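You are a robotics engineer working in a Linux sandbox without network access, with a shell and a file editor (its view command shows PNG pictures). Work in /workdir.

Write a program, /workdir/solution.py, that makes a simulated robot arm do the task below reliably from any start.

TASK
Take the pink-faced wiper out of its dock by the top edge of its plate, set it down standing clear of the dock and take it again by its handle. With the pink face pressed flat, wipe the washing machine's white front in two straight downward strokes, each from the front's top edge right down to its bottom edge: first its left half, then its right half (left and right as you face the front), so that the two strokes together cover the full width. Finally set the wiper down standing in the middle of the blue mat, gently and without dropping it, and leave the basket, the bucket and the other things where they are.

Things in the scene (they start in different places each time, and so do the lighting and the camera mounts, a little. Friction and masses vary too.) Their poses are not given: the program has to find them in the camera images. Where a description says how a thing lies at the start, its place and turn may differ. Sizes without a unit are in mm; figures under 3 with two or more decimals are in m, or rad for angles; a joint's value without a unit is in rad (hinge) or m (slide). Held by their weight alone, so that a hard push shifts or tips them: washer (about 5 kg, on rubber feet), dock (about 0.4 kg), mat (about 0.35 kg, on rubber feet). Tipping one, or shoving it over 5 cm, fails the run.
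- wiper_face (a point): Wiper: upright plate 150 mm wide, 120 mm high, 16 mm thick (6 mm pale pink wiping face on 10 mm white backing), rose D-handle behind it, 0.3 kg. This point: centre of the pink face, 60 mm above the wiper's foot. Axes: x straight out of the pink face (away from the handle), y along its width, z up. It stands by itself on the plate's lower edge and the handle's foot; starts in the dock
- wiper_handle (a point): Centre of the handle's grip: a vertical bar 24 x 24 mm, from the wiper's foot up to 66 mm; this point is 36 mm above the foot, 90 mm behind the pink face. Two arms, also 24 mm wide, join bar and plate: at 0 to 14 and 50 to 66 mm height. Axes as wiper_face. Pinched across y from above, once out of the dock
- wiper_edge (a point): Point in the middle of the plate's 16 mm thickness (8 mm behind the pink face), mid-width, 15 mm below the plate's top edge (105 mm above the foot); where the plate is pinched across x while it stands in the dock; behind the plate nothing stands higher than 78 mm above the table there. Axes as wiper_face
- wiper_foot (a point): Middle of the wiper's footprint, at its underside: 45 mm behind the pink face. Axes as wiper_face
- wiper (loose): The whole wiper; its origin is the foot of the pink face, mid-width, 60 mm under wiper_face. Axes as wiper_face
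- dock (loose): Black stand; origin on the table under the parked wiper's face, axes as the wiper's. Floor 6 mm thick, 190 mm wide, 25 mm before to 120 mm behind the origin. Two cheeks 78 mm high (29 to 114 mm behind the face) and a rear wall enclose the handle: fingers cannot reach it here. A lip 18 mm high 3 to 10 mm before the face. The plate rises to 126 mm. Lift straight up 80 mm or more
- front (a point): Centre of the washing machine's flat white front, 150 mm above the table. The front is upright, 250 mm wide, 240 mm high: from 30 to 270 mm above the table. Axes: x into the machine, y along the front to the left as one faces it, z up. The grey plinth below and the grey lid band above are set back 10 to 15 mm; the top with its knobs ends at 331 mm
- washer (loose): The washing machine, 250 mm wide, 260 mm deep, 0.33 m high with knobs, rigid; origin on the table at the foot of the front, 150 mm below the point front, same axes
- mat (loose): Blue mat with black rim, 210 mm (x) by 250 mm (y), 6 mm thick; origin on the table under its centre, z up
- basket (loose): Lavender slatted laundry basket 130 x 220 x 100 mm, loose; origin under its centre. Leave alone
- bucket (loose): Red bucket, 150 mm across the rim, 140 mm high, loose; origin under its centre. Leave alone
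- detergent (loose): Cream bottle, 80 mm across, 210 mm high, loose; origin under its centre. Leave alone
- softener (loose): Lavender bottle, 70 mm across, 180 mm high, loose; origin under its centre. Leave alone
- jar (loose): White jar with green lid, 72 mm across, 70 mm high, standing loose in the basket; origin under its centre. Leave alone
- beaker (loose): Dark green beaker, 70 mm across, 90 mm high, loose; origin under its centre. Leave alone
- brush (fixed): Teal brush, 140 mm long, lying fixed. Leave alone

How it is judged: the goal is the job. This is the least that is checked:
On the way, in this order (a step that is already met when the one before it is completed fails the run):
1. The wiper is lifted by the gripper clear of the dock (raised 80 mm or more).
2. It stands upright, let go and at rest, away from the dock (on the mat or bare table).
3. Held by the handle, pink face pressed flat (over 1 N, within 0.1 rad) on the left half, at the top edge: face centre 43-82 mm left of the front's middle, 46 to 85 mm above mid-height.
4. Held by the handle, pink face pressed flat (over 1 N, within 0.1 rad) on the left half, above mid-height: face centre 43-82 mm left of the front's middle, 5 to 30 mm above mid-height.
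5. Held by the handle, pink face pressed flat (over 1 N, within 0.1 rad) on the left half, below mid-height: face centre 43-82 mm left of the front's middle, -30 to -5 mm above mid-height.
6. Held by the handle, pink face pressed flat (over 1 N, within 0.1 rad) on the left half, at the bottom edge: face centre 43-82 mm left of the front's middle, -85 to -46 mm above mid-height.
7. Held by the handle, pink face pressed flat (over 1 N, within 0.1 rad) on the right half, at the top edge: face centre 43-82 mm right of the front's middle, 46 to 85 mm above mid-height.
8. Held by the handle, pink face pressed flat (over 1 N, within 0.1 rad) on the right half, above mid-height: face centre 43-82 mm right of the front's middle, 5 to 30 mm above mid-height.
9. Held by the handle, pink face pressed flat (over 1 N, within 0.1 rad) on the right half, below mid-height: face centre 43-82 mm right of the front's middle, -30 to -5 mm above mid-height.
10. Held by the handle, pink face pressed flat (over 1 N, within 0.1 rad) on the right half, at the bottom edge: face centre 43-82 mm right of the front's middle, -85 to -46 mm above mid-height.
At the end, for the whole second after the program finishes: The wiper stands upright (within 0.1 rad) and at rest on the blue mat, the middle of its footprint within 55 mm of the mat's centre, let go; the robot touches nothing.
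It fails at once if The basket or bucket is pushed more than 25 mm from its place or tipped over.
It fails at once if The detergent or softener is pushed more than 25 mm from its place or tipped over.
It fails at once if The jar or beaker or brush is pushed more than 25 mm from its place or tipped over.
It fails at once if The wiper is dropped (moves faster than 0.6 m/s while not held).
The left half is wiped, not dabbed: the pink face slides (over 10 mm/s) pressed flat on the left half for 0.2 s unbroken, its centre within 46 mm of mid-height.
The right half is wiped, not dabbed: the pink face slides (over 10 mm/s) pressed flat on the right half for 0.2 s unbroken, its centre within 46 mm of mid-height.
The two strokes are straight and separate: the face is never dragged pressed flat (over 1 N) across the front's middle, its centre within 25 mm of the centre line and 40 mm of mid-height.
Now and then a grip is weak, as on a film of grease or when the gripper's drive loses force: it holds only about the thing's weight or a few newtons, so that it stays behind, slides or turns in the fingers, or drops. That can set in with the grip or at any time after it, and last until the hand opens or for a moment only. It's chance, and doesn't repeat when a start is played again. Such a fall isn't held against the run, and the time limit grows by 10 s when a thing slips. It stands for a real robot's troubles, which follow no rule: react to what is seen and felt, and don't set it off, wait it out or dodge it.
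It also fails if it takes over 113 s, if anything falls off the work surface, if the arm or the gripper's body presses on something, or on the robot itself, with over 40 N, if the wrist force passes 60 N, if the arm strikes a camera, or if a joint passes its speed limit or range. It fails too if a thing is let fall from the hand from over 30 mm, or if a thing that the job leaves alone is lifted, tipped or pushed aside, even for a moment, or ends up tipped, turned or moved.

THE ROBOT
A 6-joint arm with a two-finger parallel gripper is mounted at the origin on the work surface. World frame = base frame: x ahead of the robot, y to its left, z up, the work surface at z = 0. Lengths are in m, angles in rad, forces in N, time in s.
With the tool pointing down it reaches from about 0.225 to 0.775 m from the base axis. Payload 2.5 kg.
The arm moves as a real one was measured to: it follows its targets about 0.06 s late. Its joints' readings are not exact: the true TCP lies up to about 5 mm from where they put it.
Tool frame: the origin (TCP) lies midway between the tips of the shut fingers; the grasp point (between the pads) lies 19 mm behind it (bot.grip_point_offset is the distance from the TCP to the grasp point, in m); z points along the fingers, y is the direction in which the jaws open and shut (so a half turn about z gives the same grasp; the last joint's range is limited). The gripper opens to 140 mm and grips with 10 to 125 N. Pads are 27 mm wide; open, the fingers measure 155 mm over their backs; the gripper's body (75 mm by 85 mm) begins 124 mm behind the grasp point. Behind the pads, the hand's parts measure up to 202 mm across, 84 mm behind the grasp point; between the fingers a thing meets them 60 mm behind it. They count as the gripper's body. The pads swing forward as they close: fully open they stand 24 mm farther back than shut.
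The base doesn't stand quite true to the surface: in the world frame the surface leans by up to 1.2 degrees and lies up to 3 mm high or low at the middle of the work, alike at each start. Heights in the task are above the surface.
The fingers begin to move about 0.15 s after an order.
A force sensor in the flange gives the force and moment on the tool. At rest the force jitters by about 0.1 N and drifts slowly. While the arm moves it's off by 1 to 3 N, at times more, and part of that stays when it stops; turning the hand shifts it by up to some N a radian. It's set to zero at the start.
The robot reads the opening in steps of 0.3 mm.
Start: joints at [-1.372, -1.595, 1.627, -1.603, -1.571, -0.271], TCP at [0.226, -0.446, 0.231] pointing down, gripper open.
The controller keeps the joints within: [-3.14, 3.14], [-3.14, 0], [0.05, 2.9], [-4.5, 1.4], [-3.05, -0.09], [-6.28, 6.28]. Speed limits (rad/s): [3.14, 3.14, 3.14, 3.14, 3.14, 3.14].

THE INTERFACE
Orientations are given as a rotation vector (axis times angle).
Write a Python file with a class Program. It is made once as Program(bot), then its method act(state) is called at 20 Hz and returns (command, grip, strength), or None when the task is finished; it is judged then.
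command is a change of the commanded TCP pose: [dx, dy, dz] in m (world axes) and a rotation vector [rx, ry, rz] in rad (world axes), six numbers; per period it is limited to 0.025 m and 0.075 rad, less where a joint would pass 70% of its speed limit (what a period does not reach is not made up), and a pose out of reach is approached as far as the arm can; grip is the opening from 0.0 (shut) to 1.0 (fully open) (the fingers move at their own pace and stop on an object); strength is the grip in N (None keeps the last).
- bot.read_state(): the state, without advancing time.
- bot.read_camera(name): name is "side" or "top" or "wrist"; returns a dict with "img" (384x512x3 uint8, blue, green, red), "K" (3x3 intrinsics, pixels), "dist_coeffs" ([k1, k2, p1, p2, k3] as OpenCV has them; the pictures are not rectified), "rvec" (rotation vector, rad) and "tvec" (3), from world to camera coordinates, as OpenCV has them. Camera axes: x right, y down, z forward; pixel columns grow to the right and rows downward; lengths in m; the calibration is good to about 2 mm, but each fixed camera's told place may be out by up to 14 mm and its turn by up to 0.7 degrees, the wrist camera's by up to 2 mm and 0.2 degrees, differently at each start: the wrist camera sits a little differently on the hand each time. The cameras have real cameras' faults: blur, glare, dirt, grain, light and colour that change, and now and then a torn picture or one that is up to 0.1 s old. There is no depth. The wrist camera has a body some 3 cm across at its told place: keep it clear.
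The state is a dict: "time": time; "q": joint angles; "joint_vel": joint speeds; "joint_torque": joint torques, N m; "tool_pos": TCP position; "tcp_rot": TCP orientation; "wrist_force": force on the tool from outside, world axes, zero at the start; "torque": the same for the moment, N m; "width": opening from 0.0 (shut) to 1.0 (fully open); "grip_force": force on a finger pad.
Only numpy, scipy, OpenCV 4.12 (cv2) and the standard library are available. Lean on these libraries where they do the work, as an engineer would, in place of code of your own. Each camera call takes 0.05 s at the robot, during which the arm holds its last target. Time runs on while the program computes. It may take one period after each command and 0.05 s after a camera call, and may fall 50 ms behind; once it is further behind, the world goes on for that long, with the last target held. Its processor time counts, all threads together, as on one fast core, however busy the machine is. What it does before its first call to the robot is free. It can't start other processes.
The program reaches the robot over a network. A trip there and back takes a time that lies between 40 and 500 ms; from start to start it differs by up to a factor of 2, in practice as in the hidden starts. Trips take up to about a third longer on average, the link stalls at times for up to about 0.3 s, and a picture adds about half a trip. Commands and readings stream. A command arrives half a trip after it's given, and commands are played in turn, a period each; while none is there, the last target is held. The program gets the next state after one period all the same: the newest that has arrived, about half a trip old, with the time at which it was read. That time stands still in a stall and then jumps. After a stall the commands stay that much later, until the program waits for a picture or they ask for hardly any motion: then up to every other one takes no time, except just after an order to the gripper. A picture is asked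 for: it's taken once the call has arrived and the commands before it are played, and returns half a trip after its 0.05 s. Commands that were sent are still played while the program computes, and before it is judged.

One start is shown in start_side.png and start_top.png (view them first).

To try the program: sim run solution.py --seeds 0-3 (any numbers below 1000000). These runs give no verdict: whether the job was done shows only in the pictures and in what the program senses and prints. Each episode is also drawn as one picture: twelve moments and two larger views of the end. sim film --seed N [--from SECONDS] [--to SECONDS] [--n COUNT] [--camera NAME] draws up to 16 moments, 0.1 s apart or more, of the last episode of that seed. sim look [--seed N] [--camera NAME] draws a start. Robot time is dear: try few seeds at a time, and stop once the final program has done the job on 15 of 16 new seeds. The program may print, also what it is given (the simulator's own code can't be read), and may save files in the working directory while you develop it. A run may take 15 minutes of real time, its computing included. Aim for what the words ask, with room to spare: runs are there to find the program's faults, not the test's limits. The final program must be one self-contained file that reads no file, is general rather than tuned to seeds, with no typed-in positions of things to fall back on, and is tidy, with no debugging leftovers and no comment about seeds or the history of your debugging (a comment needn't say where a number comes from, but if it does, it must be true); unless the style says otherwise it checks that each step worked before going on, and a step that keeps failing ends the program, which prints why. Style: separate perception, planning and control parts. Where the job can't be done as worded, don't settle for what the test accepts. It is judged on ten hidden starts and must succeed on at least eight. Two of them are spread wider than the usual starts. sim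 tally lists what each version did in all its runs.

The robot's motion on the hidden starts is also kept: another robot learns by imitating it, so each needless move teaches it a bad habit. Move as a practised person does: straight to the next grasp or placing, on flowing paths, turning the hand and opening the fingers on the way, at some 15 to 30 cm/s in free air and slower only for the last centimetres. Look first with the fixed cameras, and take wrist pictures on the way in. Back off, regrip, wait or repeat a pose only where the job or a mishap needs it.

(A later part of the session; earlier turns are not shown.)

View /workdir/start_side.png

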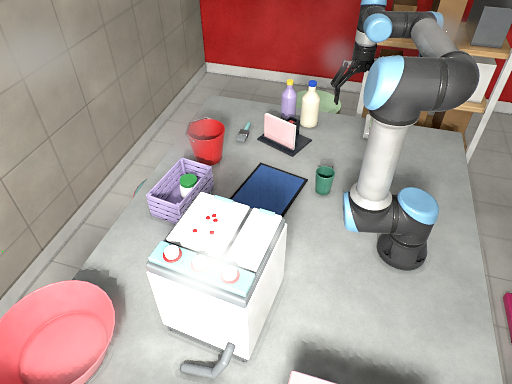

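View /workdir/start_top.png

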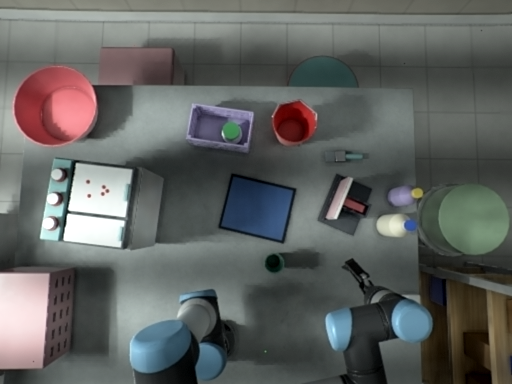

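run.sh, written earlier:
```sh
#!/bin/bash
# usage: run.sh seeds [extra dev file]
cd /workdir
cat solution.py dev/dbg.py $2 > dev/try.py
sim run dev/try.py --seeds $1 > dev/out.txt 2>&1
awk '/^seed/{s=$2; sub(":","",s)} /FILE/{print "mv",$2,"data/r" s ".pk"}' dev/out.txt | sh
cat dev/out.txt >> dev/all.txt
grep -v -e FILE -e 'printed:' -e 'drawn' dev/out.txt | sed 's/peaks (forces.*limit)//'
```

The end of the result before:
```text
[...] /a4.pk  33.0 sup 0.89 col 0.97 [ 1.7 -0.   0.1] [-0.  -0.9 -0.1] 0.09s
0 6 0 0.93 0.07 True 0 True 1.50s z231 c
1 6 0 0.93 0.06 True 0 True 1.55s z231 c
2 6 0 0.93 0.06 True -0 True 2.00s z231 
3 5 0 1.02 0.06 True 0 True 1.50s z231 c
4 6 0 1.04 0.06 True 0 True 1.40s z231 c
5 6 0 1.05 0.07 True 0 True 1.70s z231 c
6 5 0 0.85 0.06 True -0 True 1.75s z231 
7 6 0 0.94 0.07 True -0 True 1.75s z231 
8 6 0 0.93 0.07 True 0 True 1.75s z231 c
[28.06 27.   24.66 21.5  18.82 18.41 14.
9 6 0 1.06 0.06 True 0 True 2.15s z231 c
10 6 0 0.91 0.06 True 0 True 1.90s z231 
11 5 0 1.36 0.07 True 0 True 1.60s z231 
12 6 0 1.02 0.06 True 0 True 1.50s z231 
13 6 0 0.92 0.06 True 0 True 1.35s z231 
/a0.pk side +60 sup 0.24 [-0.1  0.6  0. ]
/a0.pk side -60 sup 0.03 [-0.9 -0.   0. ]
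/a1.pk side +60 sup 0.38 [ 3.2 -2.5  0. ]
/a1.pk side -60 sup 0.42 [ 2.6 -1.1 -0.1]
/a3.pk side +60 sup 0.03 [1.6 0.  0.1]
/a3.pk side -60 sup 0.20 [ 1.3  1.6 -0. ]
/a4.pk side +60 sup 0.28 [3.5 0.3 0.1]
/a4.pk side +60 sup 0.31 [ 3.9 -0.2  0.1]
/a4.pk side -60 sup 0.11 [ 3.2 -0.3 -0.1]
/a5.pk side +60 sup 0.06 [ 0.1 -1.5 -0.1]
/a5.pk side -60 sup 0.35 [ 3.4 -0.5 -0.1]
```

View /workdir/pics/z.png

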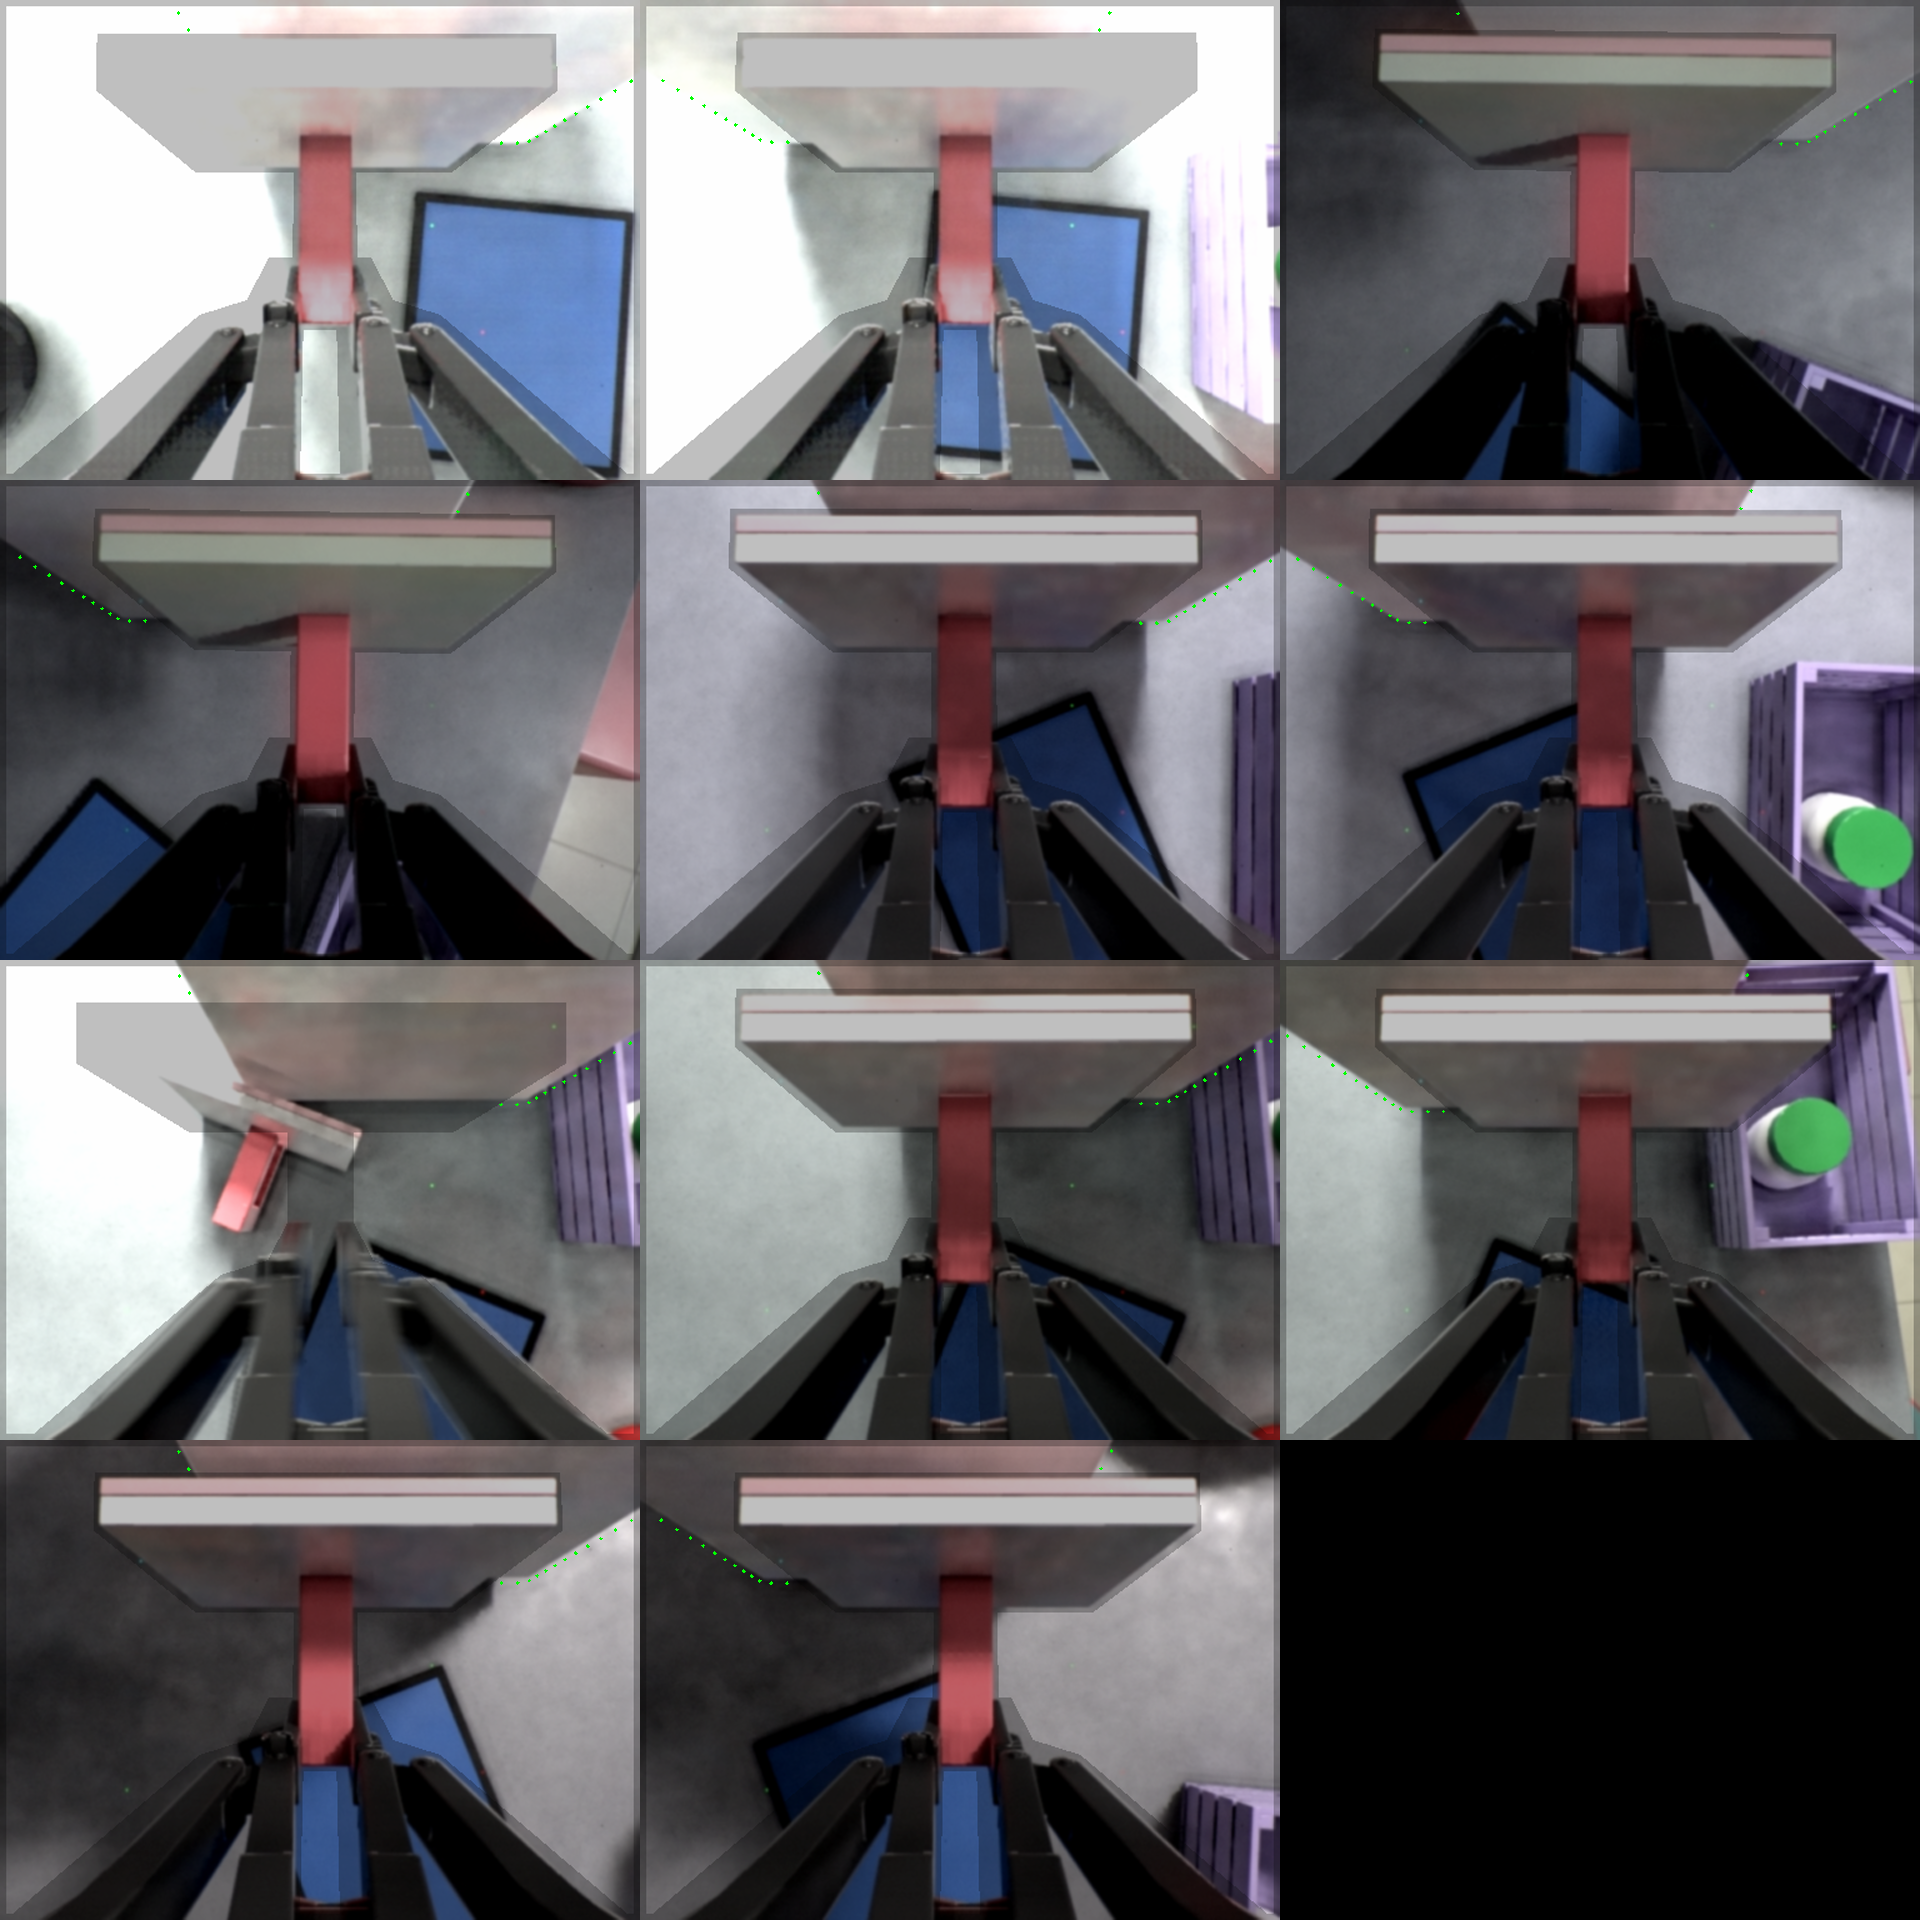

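```bash
cd /workdir && wc -l solution.py && sed -n 1,520p solution.py
```

```bash
cd /workdir && sed -n 520,1200p solution.py | head -c 29000
```

```bash
cd /workdir && cat dev/run.sh dev/dbg.py dev/inject.py; ls dev/scen; sim tally
```

```text
1308 solution.py
"""Wipe the washer's front with the wiper from the dock, then stand the wiper on the mat.

Perception fits box models to the edges in the pictures, planning picks grasps, resting places and
clear routes, control streams the motion and feels for contact. Program ties them together, and takes
each step from what was last seen and felt, so that a slip only leads to another look and another grasp.
"""
import copy
from collections import namedtuple

import cv2
import numpy as np
from numpy.linalg import inv, norm
from scipy import fft
from scipy.interpolate import BPoly
from scipy.spatial.transform import Rotation

cv2.setNumThreads(1)
MM = 1e-3
PERIOD = 0.05
UP = np.array([0.0, 0.0, 1.0])


class Failure(Exception):
    """The job cannot go on."""


class Mishap(Exception):
    """A step went wrong in a way that can be put right."""


# ================================================================== geometry

def frame(pos=(0, 0, 0), rotvec=(0, 0, 0)):
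    """Homogeneous transform from a position and a rotation vector."""
    T = np.eye(4)
    T[:3, :3] = cv2.Rodrigues(np.asarray(rotvec, float))[0]
    T[:3, 3] = pos
    return T


def planar(x, y, yaw):
    return frame((x, y, 0), (0, 0, yaw))


def apply(T, points):
    return np.asarray(points) @ T[:3, :3].T + T[:3, 3]


def shifted(T, offset):
    return frame(offset) @ T


def turn_between(A, B):
    """Rotation vector, in world axes, from pose A to pose or poses B."""
    return Rotation.from_matrix(B[..., :3, :3] @ A[:3, :3].T).as_rotvec()


def turned_about(T, point, rotvec):
    return frame(point, rotvec) @ frame(-np.asarray(point)) @ T


def aligning(a, b):
    """Rotation vector of the least turn that takes direction a to direction b."""
    return Rotation.align_vectors(b, a)[0].as_rotvec()


def heading(T):
    return np.arctan2(T[1, 0], T[0, 0])


# ================================================================ perception

OPPONENT = np.float32([[1 / 3, 1 / 3, 1 / 3], [0, -1.5, 1.5], [1.5, -0.75, -0.75]]).T
TABLE, BLACK, GREY, WHITE = (130, 130, 130), (45, 42, 42), (120, 120, 120), (240, 240, 240)
PINK, ROSE, BLUE, TEAL = (215, 210, 245), (95, 85, 210), (150, 80, 45), (200, 205, 150)
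RED, GREEN, LAVENDER, SHADED_LAVENDER = (35, 35, 170), (55, 75, 25), (205, 145, 165), (125, 80, 95)
CREAM, CAP_BLUE, YELLOW, LID_GREEN = (195, 220, 230), (190, 75, 45), (70, 190, 220), (85, 165, 60)


def opponent(bgr):
    """Log brightness, redness and blueness: shading changes only the first."""
    return np.log(np.float32(bgr) + 25) @ OPPONENT


class Model:
    """A thing made of coloured boxes (x0, x1, y0, y1, z0, z1 in mm, colour), with points along their edges.

    The boxes of backdrop only hide the thing or show behind it.
    """

    def __init__(self, boxes, spacing=0.02, backdrop=()):
        own, boxes = len(boxes), [*boxes, *backdrop]
        spans = np.array([b[:6] for b in boxes], float) * MM
        self.lo, self.hi = spans[:, 0::2], spans[:, 1::2]
        self.colours = np.array([b[6] for b in boxes] + [TABLE], float)
        self.corners = np.array([[[x, y, z] for x in s[:2] for y in s[2:4] for z in s[4:]] for s in spans])
        self.centre = (self.lo.min(0) + self.hi.max(0)) / 2
        self.radius = norm(self.hi.max(0) - self.centre)
        points, steps = [], []
        for corners in self.corners[:own]:
            for a, b in ((a, a | bit) for bit in (1, 2, 4) for a in range(8) if not a & bit):
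                count = int(np.ceil(norm(corners[b] - corners[a]) / spacing))
                step = (corners[b] - corners[a]) / count
                points += [corners[a] + (k + 0.5) * step for k in range(count)]
                steps += [step] * count
        self.points, self.steps = np.array(points), np.array(steps)

    def cast(self, eye, targets, shrink=0.0):
        """First hit of each ray from eye to targets: share of the way, box (-1 for none), axis of the face."""
        scale = np.float32(1 / (targets - eye + 1e-12)).T[:, None, :]
        a = np.float32(self.lo + shrink - eye).T[:, :, None] * scale
        b = np.float32(self.hi - shrink - eye).T[:, :, None] * scale
        near = np.minimum(a, b)
        enter = near.max(0)
        enter[(enter > np.maximum(a, b).min(0)) | (enter < 0)] = np.inf
        box, rays = enter.argmin(0), np.arange(len(targets))
        share = enter[box, rays]
        return share, np.where(np.isfinite(share), box, -1), near[:, box, rays].argmax(0)

    def shade(self, eye, targets, up):
        """Expected opponent colour along rays; upright faces get less light."""
        _, box, axis = self.cast(eye, targets)
        light = np.where(box < 0, 1.0, 0.65 + 0.35 * np.abs(up)[axis])
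        return opponent(self.colours[box] * light[:, None])


def drum(radius, z0, z1, colour):
    """Three boxes that make a roughly round upright body."""
    return [(-a * radius, a * radius, -b * radius, b * radius, z0, z1, colour) for a, b in ((1, 0.4), (0.4, 1), (0.78, 0.78))]


def wiper_boxes(z=0):
    return [(-6, 0, -75, 75, z, z + 120, PINK), (-16, -6, -75, 75, z, z + 120, WHITE),
            (-102, -16, -12, 12, z + 50, z + 66, ROSE), (-102, -16, -12, 12, z, z + 14, ROSE),
            (-102, -78, -12, 12, z + 14, z + 50, ROSE)]


DOCK_BOXES = [(-120, 25, -95, 95, 0, 6, BLACK), (3, 10, -80, 80, 6, 18, BLACK),
              (-114, -29, 19, 26, 6, 78, BLACK), (-114, -29, -26, -19, 6, 78, BLACK),
              (-120, -114, -26, 26, 6, 78, BLACK)]
WIPER = Model(wiper_boxes(), 0.007)
DOCK = Model(DOCK_BOXES, 0.012)
WIPER_IN_DOCK = Model(wiper_boxes(6), 0.007, DOCK_BOXES)
DOCKED = Model(wiper_boxes(6) + DOCK_BOXES, 0.010)
MAT = Model([(-95, 95, -115, 115, 5, 6.1, BLUE), (-105, 105, -125, 125, 0, 6, BLACK)], 0.012)
WASHER_TOP_BOXES = [(13, 258, -121, 121, 270, 296, GREY), (15, 185, -113, 26.5, 296, 305, WHITE),
                    (15, 185, 36.8, 113, 296, 305, WHITE), (193, 248, -117, 117, 296, 308, TEAL)]
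WASHER = Model([(0, 258, -123.5, 123.5, 30, 270, WHITE), (14, 255, -121, 121, 0, 30, GREY)] + WASHER_TOP_BOXES, 0.015)
WASHER_TOP = Model(WASHER_TOP_BOXES + [(208, 238, y - 15, y + 15, 308, 322, WHITE) for y in (-72, 0, 72)])
JAR = Model(drum(36, 0, 55, WHITE) + drum(34, 55, 75, LID_GREEN))
BASKET = Model([(-65, 65, -110, 110, 0, 5, SHADED_LAVENDER)]
               + [(x - 5, x + 5, -110, 110, 5, 100, LAVENDER) for x in (-60, 60)]
               + [(-55, 55, y - 5, y + 5, 5, 100, LAVENDER) for y in (-105, 105)])
BUCKET = Model(drum(58, 0, 70, RED) + drum(75, 70, 140, RED))
BEAKER = Model(drum(35, 0, 90, GREEN))
DETERGENT = Model(drum(40, 0, 150, CREAM) + drum(18, 150, 190, CREAM) + drum(16, 190, 210, CAP_BLUE))
SOFTENER = Model(drum(35, 0, 125, LAVENDER) + drum(16, 125, 160, LAVENDER) + drum(15, 160, 180, YELLOW))

FLOOR = 6 * MM  # thickness of the mat and of the dock's floor
WIPER_MIDDLE = np.array([-45, 0, 60]) * MM


def wiper_corners(pose):
    return apply(pose, WIPER.corners.reshape(-1, 3))


def resting(down):
    """The wiper's pose, centred on a level floor, when it lies with one of its own directions pointing down."""
    pose = frame(rotvec=aligning(down, -UP))
    return shifted(pose, np.r_[-apply(pose, WIPER_MIDDLE)[:2], -wiper_corners(pose)[:, 2].min()])


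UPRIGHT, FACE_DOWN = resting((0, 0, -1)), resting((1, 0, 0))
ON_SIDE = [resting((-63, y, 0)) for y in (-86, 86)]
OVERTURNED = [resting((-54, 0, 86)), resting((-1, 0, 0))]
PROPPED = [resting(down) for down in ((1, 0, -2), (3, 0, -2), (-1, 0, -2), (0, 1, -2), (0, -1, -2))]


class View:
    """One rectified picture with the camera's told pose, and a mask of the pixels worth using."""

    def __init__(self, name, shot, opening=0.0):
        self.name, self.K = name, shot["K"]
        self.pose = inv(frame(shot["tvec"], shot["rvec"]))
        self.bgr = cv2.GaussianBlur(np.float32(cv2.undistort(shot["img"], self.K, shot["dist_coeffs"])), (0, 0), 0.7)
        self.mask = np.zeros(self.bgr.shape[:2], np.uint8)
        self.mask[5:-5, 5:-5] = 1
        if name == "wrist":
            finger = np.array([(-4, 206), (24, 206), (42, 240), (80, 252), (235, 384), (0, 384)]) + (opening * 750, 0)
            for side in (-1, 1):
                cv2.fillPoly(self.mask, [np.int32(finger * (side, 1) + (self.K[0, 2], 0))], 0)

    def pixels(self, in_camera):
        return in_camera[:, :2] / np.maximum(in_camera[:, 2:], 0.01) * self.K.diagonal()[:2] + self.K[:2, 2]

    def project(self, points):
        return self.pixels(apply(inv(self.pose), points))

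    def behind(self, model, pose):
        """This view without the pixels that a thing hides."""
        hidden = np.zeros_like(self.mask)
        for corners in model.corners:
            cv2.fillConvexPoly(hidden, cv2.convexHull(np.int32(self.project(apply(pose, corners)))), 1)
        return self.without(hidden)

    def behind_spheres(self, centres, radii):
        hidden, seen = np.zeros_like(self.mask), apply(inv(self.pose), centres)
        for pixel, radius in zip(self.pixels(seen), radii * self.K[0, 0] / np.maximum(seen[:, 2], 0.1)):
            cv2.circle(hidden, np.int32(pixel), int(radius), 1, -1)
        return self.without(hidden)

    def without(self, hidden):
        view = copy.copy(self)
        view.mask = self.mask & (1 - cv2.dilate(hidden, np.ones((9, 9), np.uint8)))
        return view


def sample(image, pixels):
    return cv2.remap(image, np.float32(pixels), None, cv2.INTER_LINEAR, borderMode=cv2.BORDER_REPLICATE)


Edges = namedtuple("Edges", "points pixels normals weights owed")


def expected_edges(view, model, pose):
    """The model's edge points that should show in the view, with the contrast across each."""
    eye, to_camera = apply(inv(pose), view.pose[:3, 3]), inv(view.pose) @ pose
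    pixels = view.pixels(apply(to_camera, model.points))
    keep = (sample(view.mask, pixels[None])[0] > 0) & (model.cast(eye, model.points, 0.2 * MM)[0] > 1)
    points, steps, pixels = model.points[keep], model.steps[keep], pixels[keep]
    aside = np.cross(points - eye, steps)
    aside *= 1.2 * norm(points - eye, axis=1, keepdims=True) / norm(aside, axis=1, keepdims=True) / view.K[0, 0]
    contrast = model.shade(eye, points + aside, pose[2, :3]) - model.shade(eye, points - aside, pose[2, :3])
    tangents = view.pixels(apply(to_camera, points + steps)) - pixels
    lengths, size = norm(tangents, axis=1), norm(contrast, axis=1)
    normals = tangents[:, ::-1] * (-1, 1) / (lengths[:, None] + 1e-9)
    keep = size > 0.1
    return points[keep], pixels[keep], normals[keep], np.minimum(lengths[keep] / 8, 1), contrast[keep]


def find_edges(view, model, pose, reach):
    """Search up to reach pixels across each expected edge for the step in colour that it should make."""
    points, pixels, normals, lengths, contrast = expected_edges(view, model, pose)
    if len(points) == 0:
        return Edges(points, pixels, normals, lengths, lengths)
    offsets = np.arange(-reach - 2, reach + 3)
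    lines = pixels[:, None] + offsets[None, :, None] * normals[:, None]
    tangents = normals[:, None, ::-1] * (1, -1)
    profile = sum(sample(view.bgr, lines + k * tangents) for k in (-1.5, 0, 1.5)) / 3
    size = norm(contrast, axis=1)
    may_not_show = (size < 0.4) | (profile.min((1, 2)) > 215)  # faint, or lost in glare
    profile = (profile + 25) / (profile.mean(1, keepdims=True) + 25) @ OPPONENT
    step = np.einsum("nkc,nc->nk", profile[:, 2:] - profile[:, :-2], contrast / size[:, None])
    peak = (step[:, 1:-1] >= step[:, :-2]) & (step[:, 1:-1] >= step[:, 2:])
    merit = np.sqrt(np.maximum(step[:, 1:-1], 0)) * peak * np.exp(-0.5 * (offsets[2:-2] / reach) ** 2)
    best, rows = merit.argmax(1) + 1, np.arange(len(points))
    before, top, after = (step[rows, best + k] for k in (-1, 0, 1))
    shift = offsets[best + 1] + np.clip(0.5 * (before - after) / np.minimum(before - 2 * top + after, -1e-6), -0.5, 0.5)
    weights = np.clip((top - 0.02) / 0.1, 0, 1) * (merit.max(1) > 0) * lengths * np.where(size < 0.4, 0.6, 1)
    return Edges(points, pixels + shift[:, None] * normals, normals, weights, lengths * np.where(may_not_show, 0.2, 1))


def edge_errors(view, camera, edges, pose):
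    """Pixel error of each edge point, and a function giving its derivative by a motion of the thing in some frame."""
    world = apply(pose, edges.points)
    seen = apply(inv(camera), world)
    errors = np.sum((view.pixels(seen) - edges.pixels) * edges.normals, 1)
    slope = edges.normals * view.K[0, 0] / seen[:, 2:]
    slope = np.c_[slope, -np.sum(slope * seen[:, :2], 1) / seen[:, 2]] @ camera[:3, :3].T
    return errors, lambda T: np.c_[slope @ T[:3, :3], np.cross(world - T[:3, 3], slope) @ T[:3, :3]]


def robust_step(errors, jacobian, weights, params, spread, tolerance):
    """One reweighted Gauss-Newton step, with a prior that holds the parameters within about spread of zero."""
    weighted = jacobian.T * weights / (1 + (errors / tolerance) ** 2) ** 2 / 1.5
    return params - np.linalg.solve(weighted @ jacobian + np.diag(spread ** -2), weighted @ errors + params / spread ** 2)


def support(views, model, pose):
    """Share of the expected edges that the pictures show where the pose puts them."""
    shown = expected = 0
    for view in views:
        edges = find_edges(view, model, pose, 3)
        errors, _ = edge_errors(view, view.pose, edges, pose)
        matched = edges.weights * np.exp(-0.5 * (errors / 1.5) ** 2)
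        shown, expected = shown + matched.sum(), expected + np.maximum(edges.owed, matched).sum()
    return shown / max(expected, 20)


Fit = namedtuple("Fit", "support pose")


def fit(views, model, pose, spread, reaches, pivot=None):
    """Fit a pose to the edges in some views. spread is how far it may shift and turn along the axes of pivot."""
    pivot = frame(apply(pose, model.centre)) if pivot is None else pivot
    start, params = inv(pivot) @ pose, np.zeros(6)
    for reach in reaches:
        found = [find_edges(view, model, pose, reach) for view in views]
        weights = np.concatenate([edges.weights for edges in found])
        for tolerance in (reach + 1, 0.6 * reach + 0.5, 0.4 * reach + 0.7):
            errors, derivatives = zip(*(edge_errors(view, view.pose, edges, pose) for view, edges in zip(views, found)))
            jacobian = np.vstack([derivative(pivot @ frame(params[:3])) for derivative in derivatives])
            params = robust_step(np.concatenate(errors), jacobian, weights, params, spread, tolerance)
            pose = pivot @ frame(params[:3], params[3:]) @ start
    return Fit(support(views, model, pose), pose)


def best_fit(fits):
    return max(fits, key=lambda f: f.support)


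def search(view, model, rest, height, yaws, area, cell, count=1):
    """Likely poses of a thing resting in an area: template matching on the picture mapped onto a level plane."""
    def detail(look, mask):
        mean = cv2.GaussianBlur(look * mask[:, :, None], (0, 0), 5) / (cv2.GaussianBlur(mask, (0, 0), 5)[:, :, None] + 1e-6)
        return 0.35 * np.tanh((look - mean) / 0.35) * mask[:, :, None]

    def plane(xs, ys):
        return np.stack(np.meshgrid(xs, ys, [height], indexing="ij"), -1).reshape(-1, 3)

    half = int(0.85 * model.radius / cell) + 1
    span = np.arange(-half, half + 1) * cell
    xs, ys = (np.arange(a - half * cell, b + half * cell, cell) for a, b in area)
    pixels = view.project(plane(xs, ys)).reshape(len(xs), len(ys), 2)
    image = detail(opponent(sample(view.bgr, pixels)), np.float32(sample(view.mask, pixels)))
    eye, patch = view.pose[:3, 3] - (xs.mean(), ys.mean(), 0), plane(span, span)
    rest = frame(-apply(rest, model.centre) * (1, 1, 0)) @ rest
    templates = []
    for yaw in yaws:
        back = inv(planar(0, 0, yaw) @ rest)
        template = model.shade(apply(back, eye), apply(back, patch), rest[2, :3]).reshape(len(span), len(span), 3)
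        template = detail(cv2.GaussianBlur(template, (0, 0), 0.6), np.ones(template.shape[:2], np.float32))
        templates.append(template / norm(template))
    size = [fft.next_fast_len(n, real=True) for n in image.shape[:2]]
    spectra = fft.rfft2(np.moveaxis(image, 2, 0), size) * fft.rfft2(np.moveaxis(templates, 3, 1), size).conj()
    energy = cv2.boxFilter(np.sum(image ** 2, 2) + 0.004, -1, (len(span),) * 2, normalize=False)[half:-half, half:-half]
    scores = fft.irfft2(spectra.sum(1), size)[:, :energy.shape[0], :energy.shape[1]] / np.sqrt(energy)
    found = []
    for _ in range(count):
        k, i, j = np.unravel_index(scores.argmax(), scores.shape)
        found.append(Fit(scores[k, i, j], planar(xs[i + half], ys[j + half], yaws[k]) @ rest))
        scores[max(k - 1, 0):k + 2, max(i - 4, 0):i + 5, max(j - 4, 0):j + 5] = -1
    return found


def tiles(area, nx, ny):
    xs, ys = np.linspace(*area[0], nx + 1), np.linspace(*area[1], ny + 1)
    return [(xs[i:i + 2], ys[j:j + 2]) for i in range(nx) for j in range(ny)]


def around(point, radius):
    return [(c - radius, c + radius) for c in point[:2]]


def turn_steps(degrees, start=0, stop=360):
    return np.radians(np.arange(start, stop, degrees))


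WORK_AREA = ((0.2, 0.95), (-0.7, 0.7))
SEEN_FROM_AFAR = np.array([0.02, 0.02, 0.008, 0.01, 0.01, 0.2])
ON_SURFACE = np.array([0.02, 0.02, 0.003, 0.004, 0.004, 0.2])
ANY_WAY = np.array([0.02, 0.02, 0.01, 0.15, 0.15, 0.2])
IN_FINGERS = np.array([0.008, 0.002, 0.008, 0.004, 0.15, 0.004])
TRUSTED, SURE = 0.45, 0.62  # the support at which a fit is believed, and at which no other is tried


class Scene:
    """Joint estimate of the things that stay put, the lean of the surface and the errors of the cameras."""

    MIDDLE = frame((0.5, 0, 0))
    SURFACE = np.array([1e-6, 1e-6, 0.002, 0.01, 0.01, 1e-6])
    THING = np.array([0.1, 0.1, 1e-6, 1e-6, 1e-6, 1.0])
    FIXED_CAMERA = np.array([0.007] * 3 + [0.006] * 3)
    WRIST_CAMERA = np.array([0.001] * 3 + [0.002] * 3)

    def __init__(self):
        self.spread, self.params = {"surface": self.SURFACE}, {"surface": np.zeros(6)}
        self.first, self.sightings = {}, []

    def change(self, key):
        params = self.params.get(key, np.zeros(6))
        return frame(params[:3], params[3:])

    @property
    def surface(self):
        """From coordinates on the surface to the world."""
        return self.MIDDLE @ self.change("surface") @ inv(self.MIDDLE)

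    def pose(self, name):
        return self.surface @ self.first[name] @ self.change(name)

    def corrected(self, view):
        """A fixed camera's view with the error of its told pose taken out."""
        view = copy.copy(view)
        view.pose = view.pose @ self.change(view.name)
        return view

    def add(self, name, view, model, pose):
        """Take in a thing's edges as a view shows them at a fitted pose."""
        camera = len(self.sightings) if view.name == "wrist" else view.name
        self.first.setdefault(name, planar(*pose[:2, 3], heading(pose)))
        for key, spread in ((name, self.THING), (camera, self.WRIST_CAMERA if view.name == "wrist" else self.FIXED_CAMERA)):
            self.spread[key] = spread
            self.params.setdefault(key, np.zeros(6))
        self.sightings.append((name, camera, view, find_edges(view, model, pose, 2)))

    def adjust(self):
        keys = list(self.params)
        spread = np.concatenate([self.spread[k] for k in keys])
        weights = np.concatenate([s[3].weights for s in self.sightings])
        for tolerance in (100, 10, 3, 2):
            errors, rows = [], []
            for name, camera_key, view, edges in self.sightings:
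                camera, pose = view.pose @ self.change(camera_key), self.pose(name)
                error, derivative = edge_errors(view, camera, edges, pose)
                row = np.zeros((len(error), len(keys), 6))
                row[:, 0], row[:, keys.index(name)] = derivative(self.MIDDLE), derivative(pose)
                row[:, keys.index(camera_key)] = -derivative(camera)
                errors.append(error)
                rows.append(row.reshape(len(error), -1))
            params = np.concatenate([self.params[k] for k in keys])
            params = robust_step(np.concatenate(errors), np.vstack(rows), weights, params, spread, tolerance)
            self.params = dict(zip(keys, params.reshape(-1, 6)))


def find_in_fixed_views(views, model, template, height, yaws):
    """A thing's fit in each fixed view. A view is searched throughout only if those before it showed nothing."""
    def look(view, area, yaws, count):
        found = search(view, template, np.eye(4), height, yaws, area, 0.009 if count > 1 else 0.006, count)
        return best_fit([fit([view], model, f.pose, SEEN_FROM_AFAR, (5, 3, 2)) for f in found
                         if f.support > 0.8 * found[0].support])

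    for view in views:
        found = look(view, WORK_AREA, yaws, 3)
        if found.support > TRUSTED:
            nearby = around(apply(found.pose, template.centre), 0.045)
            return [found if other is view else look(other, nearby, [heading(found.pose)], 1) for other in views]
    return None


def match_round(view, model):
    """The two best template matches of an upright round thing."""
    def match(area, cell):
        return search(view, model, np.eye(4), 0.7 * model.hi[:, 2].max(), [0], area, cell)[0]

    rough = sorted((match(tile, 0.009) for tile in tiles(WORK_AREA, 2, 4)), key=lambda f: -f.support)
    return [match(around(f.pose[:3, 3], 0.025), 0.006) for f in rough[:2]]


def match_basket(view):
    """Template matches of the basket, sought round the jar that stands in it."""
    return [search(view.behind(JAR, jar.pose), BASKET, np.eye(4), 0.08, turn_steps(9, 0, 180),
                   around(jar.pose[:3, 3], 0.07), 0.007)[0] for jar in match_round(view, JAR)]


def survey(views):
    """The scene and the bystanders (model, pose or None) as the fixed cameras show them, or None."""
    scene = Scene()
    for name, model, template, height, yaws in (("washer", WASHER, WASHER_TOP, 0.302, turn_steps(10)),
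                                                ("dock", DOCKED, DOCKED, 0.06, turn_steps(15)),
                                                ("mat", MAT, MAT, FLOOR, turn_steps(12, 0, 180))):
        fits = find_in_fixed_views(views, model, template, height, yaws)
        if fits is None:
            return None
        for view, found in zip(views, fits):
            if found.support > TRUSTED:
                scene.add(name, view, model, found.pose)
        views = [view.behind(model, (found if found.support > TRUSTED else best_fit(fits)).pose)
                 for view, found in zip(views, fits)]
    scene.adjust()
    views, bystanders = [scene.corrected(view) for view in views], []
    for model, least in ((BUCKET, 0.5), (DETERGENT, 0.33), (SOFTENER, 0.28), (BEAKER, 0.47), (BASKET, 0.25)):
        matches = (best_fit(match_basket(view) if model is BASKET else match_round(view, model)) for view in views)
        pose = next((f.pose for f in matches if f.support > least), None)
        bystanders.append((model, pose))
        if pose is not None:
            views = [view.behind(model, pose) for view in views]
    return scene, bystanders


def refine_scene(scene, view, name, model, reaches):
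    """Add what a wrist view shows of a thing whose place is roughly known."""
    found = fit([view], model, scene.pose(name), ON_SURFACE, reaches)
    if found.support > TRUSTED:
        scene.add(name, view, model, found.pose)
        scene.adjust()
    return found


def colour_match(view, pose):
    """How well a view's colours bear out a pose of the wiper: rose on the handle, pale on the plate, no rose beside."""
    outline = view.project(wiper_corners(pose))
    lo, hi = np.maximum(outline.min(0) - 12, 0), np.minimum(outline.max(0) + 12, view.mask.shape[::-1])
    pixels = np.stack(np.meshgrid(*np.linspace(lo, hi, 45).T), -1).reshape(-1, 2)
    pixels = pixels[sample(view.mask, pixels[None])[0] > 0]
    if len(pixels) == 0:
        return 0.0
    to_wiper = inv(pose) @ view.pose
    rays = np.c_[(pixels - view.K[:2, 2]) / view.K.diagonal()[:2], np.ones(len(pixels))]
    _, box, _ = WIPER.cast(to_wiper[:3, 3], apply(to_wiper, rays))
    bgr = sample(view.bgr, pixels[None])[0]
    bright, red, blue = (opponent(bgr) - np.median(opponent(view.bgr[::8, ::8]), (0, 1))).T
    plate, handle = (box == 0) | (box == 1), box > 1
    rose = np.maximum(red > 0.3, (bgr[:, 2] > 245) * np.where(red > 0.08, 1, 0.5))
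    pale = (bright > -0.9) & (blue < 0.3) & (red < 0.7)
    shares = (rose[handle].sum() / (handle.sum() + 3), pale[plate].sum() / (plate.sum() + 3),
              (np.sum((red > 0.5) & (box >= 0)) + 3) / (np.sum(red > 0.5) + 3))
    return np.sqrt(np.prod(shares))


def see_wiper_held(view, tool, held):
    """The wiper's pose in the fingers. It is taken to have slid or turned there only if that fits clearly better."""
    pivot = tool @ inv(TIP)

    def fitted(pose, reaches):
        return fit([view], WIPER, pose, IN_FINGERS, reaches, pivot)

    def moved(slide, angle):
        return pivot @ frame((0, 0, slide), (0, angle, 0)) @ TIP @ held
```

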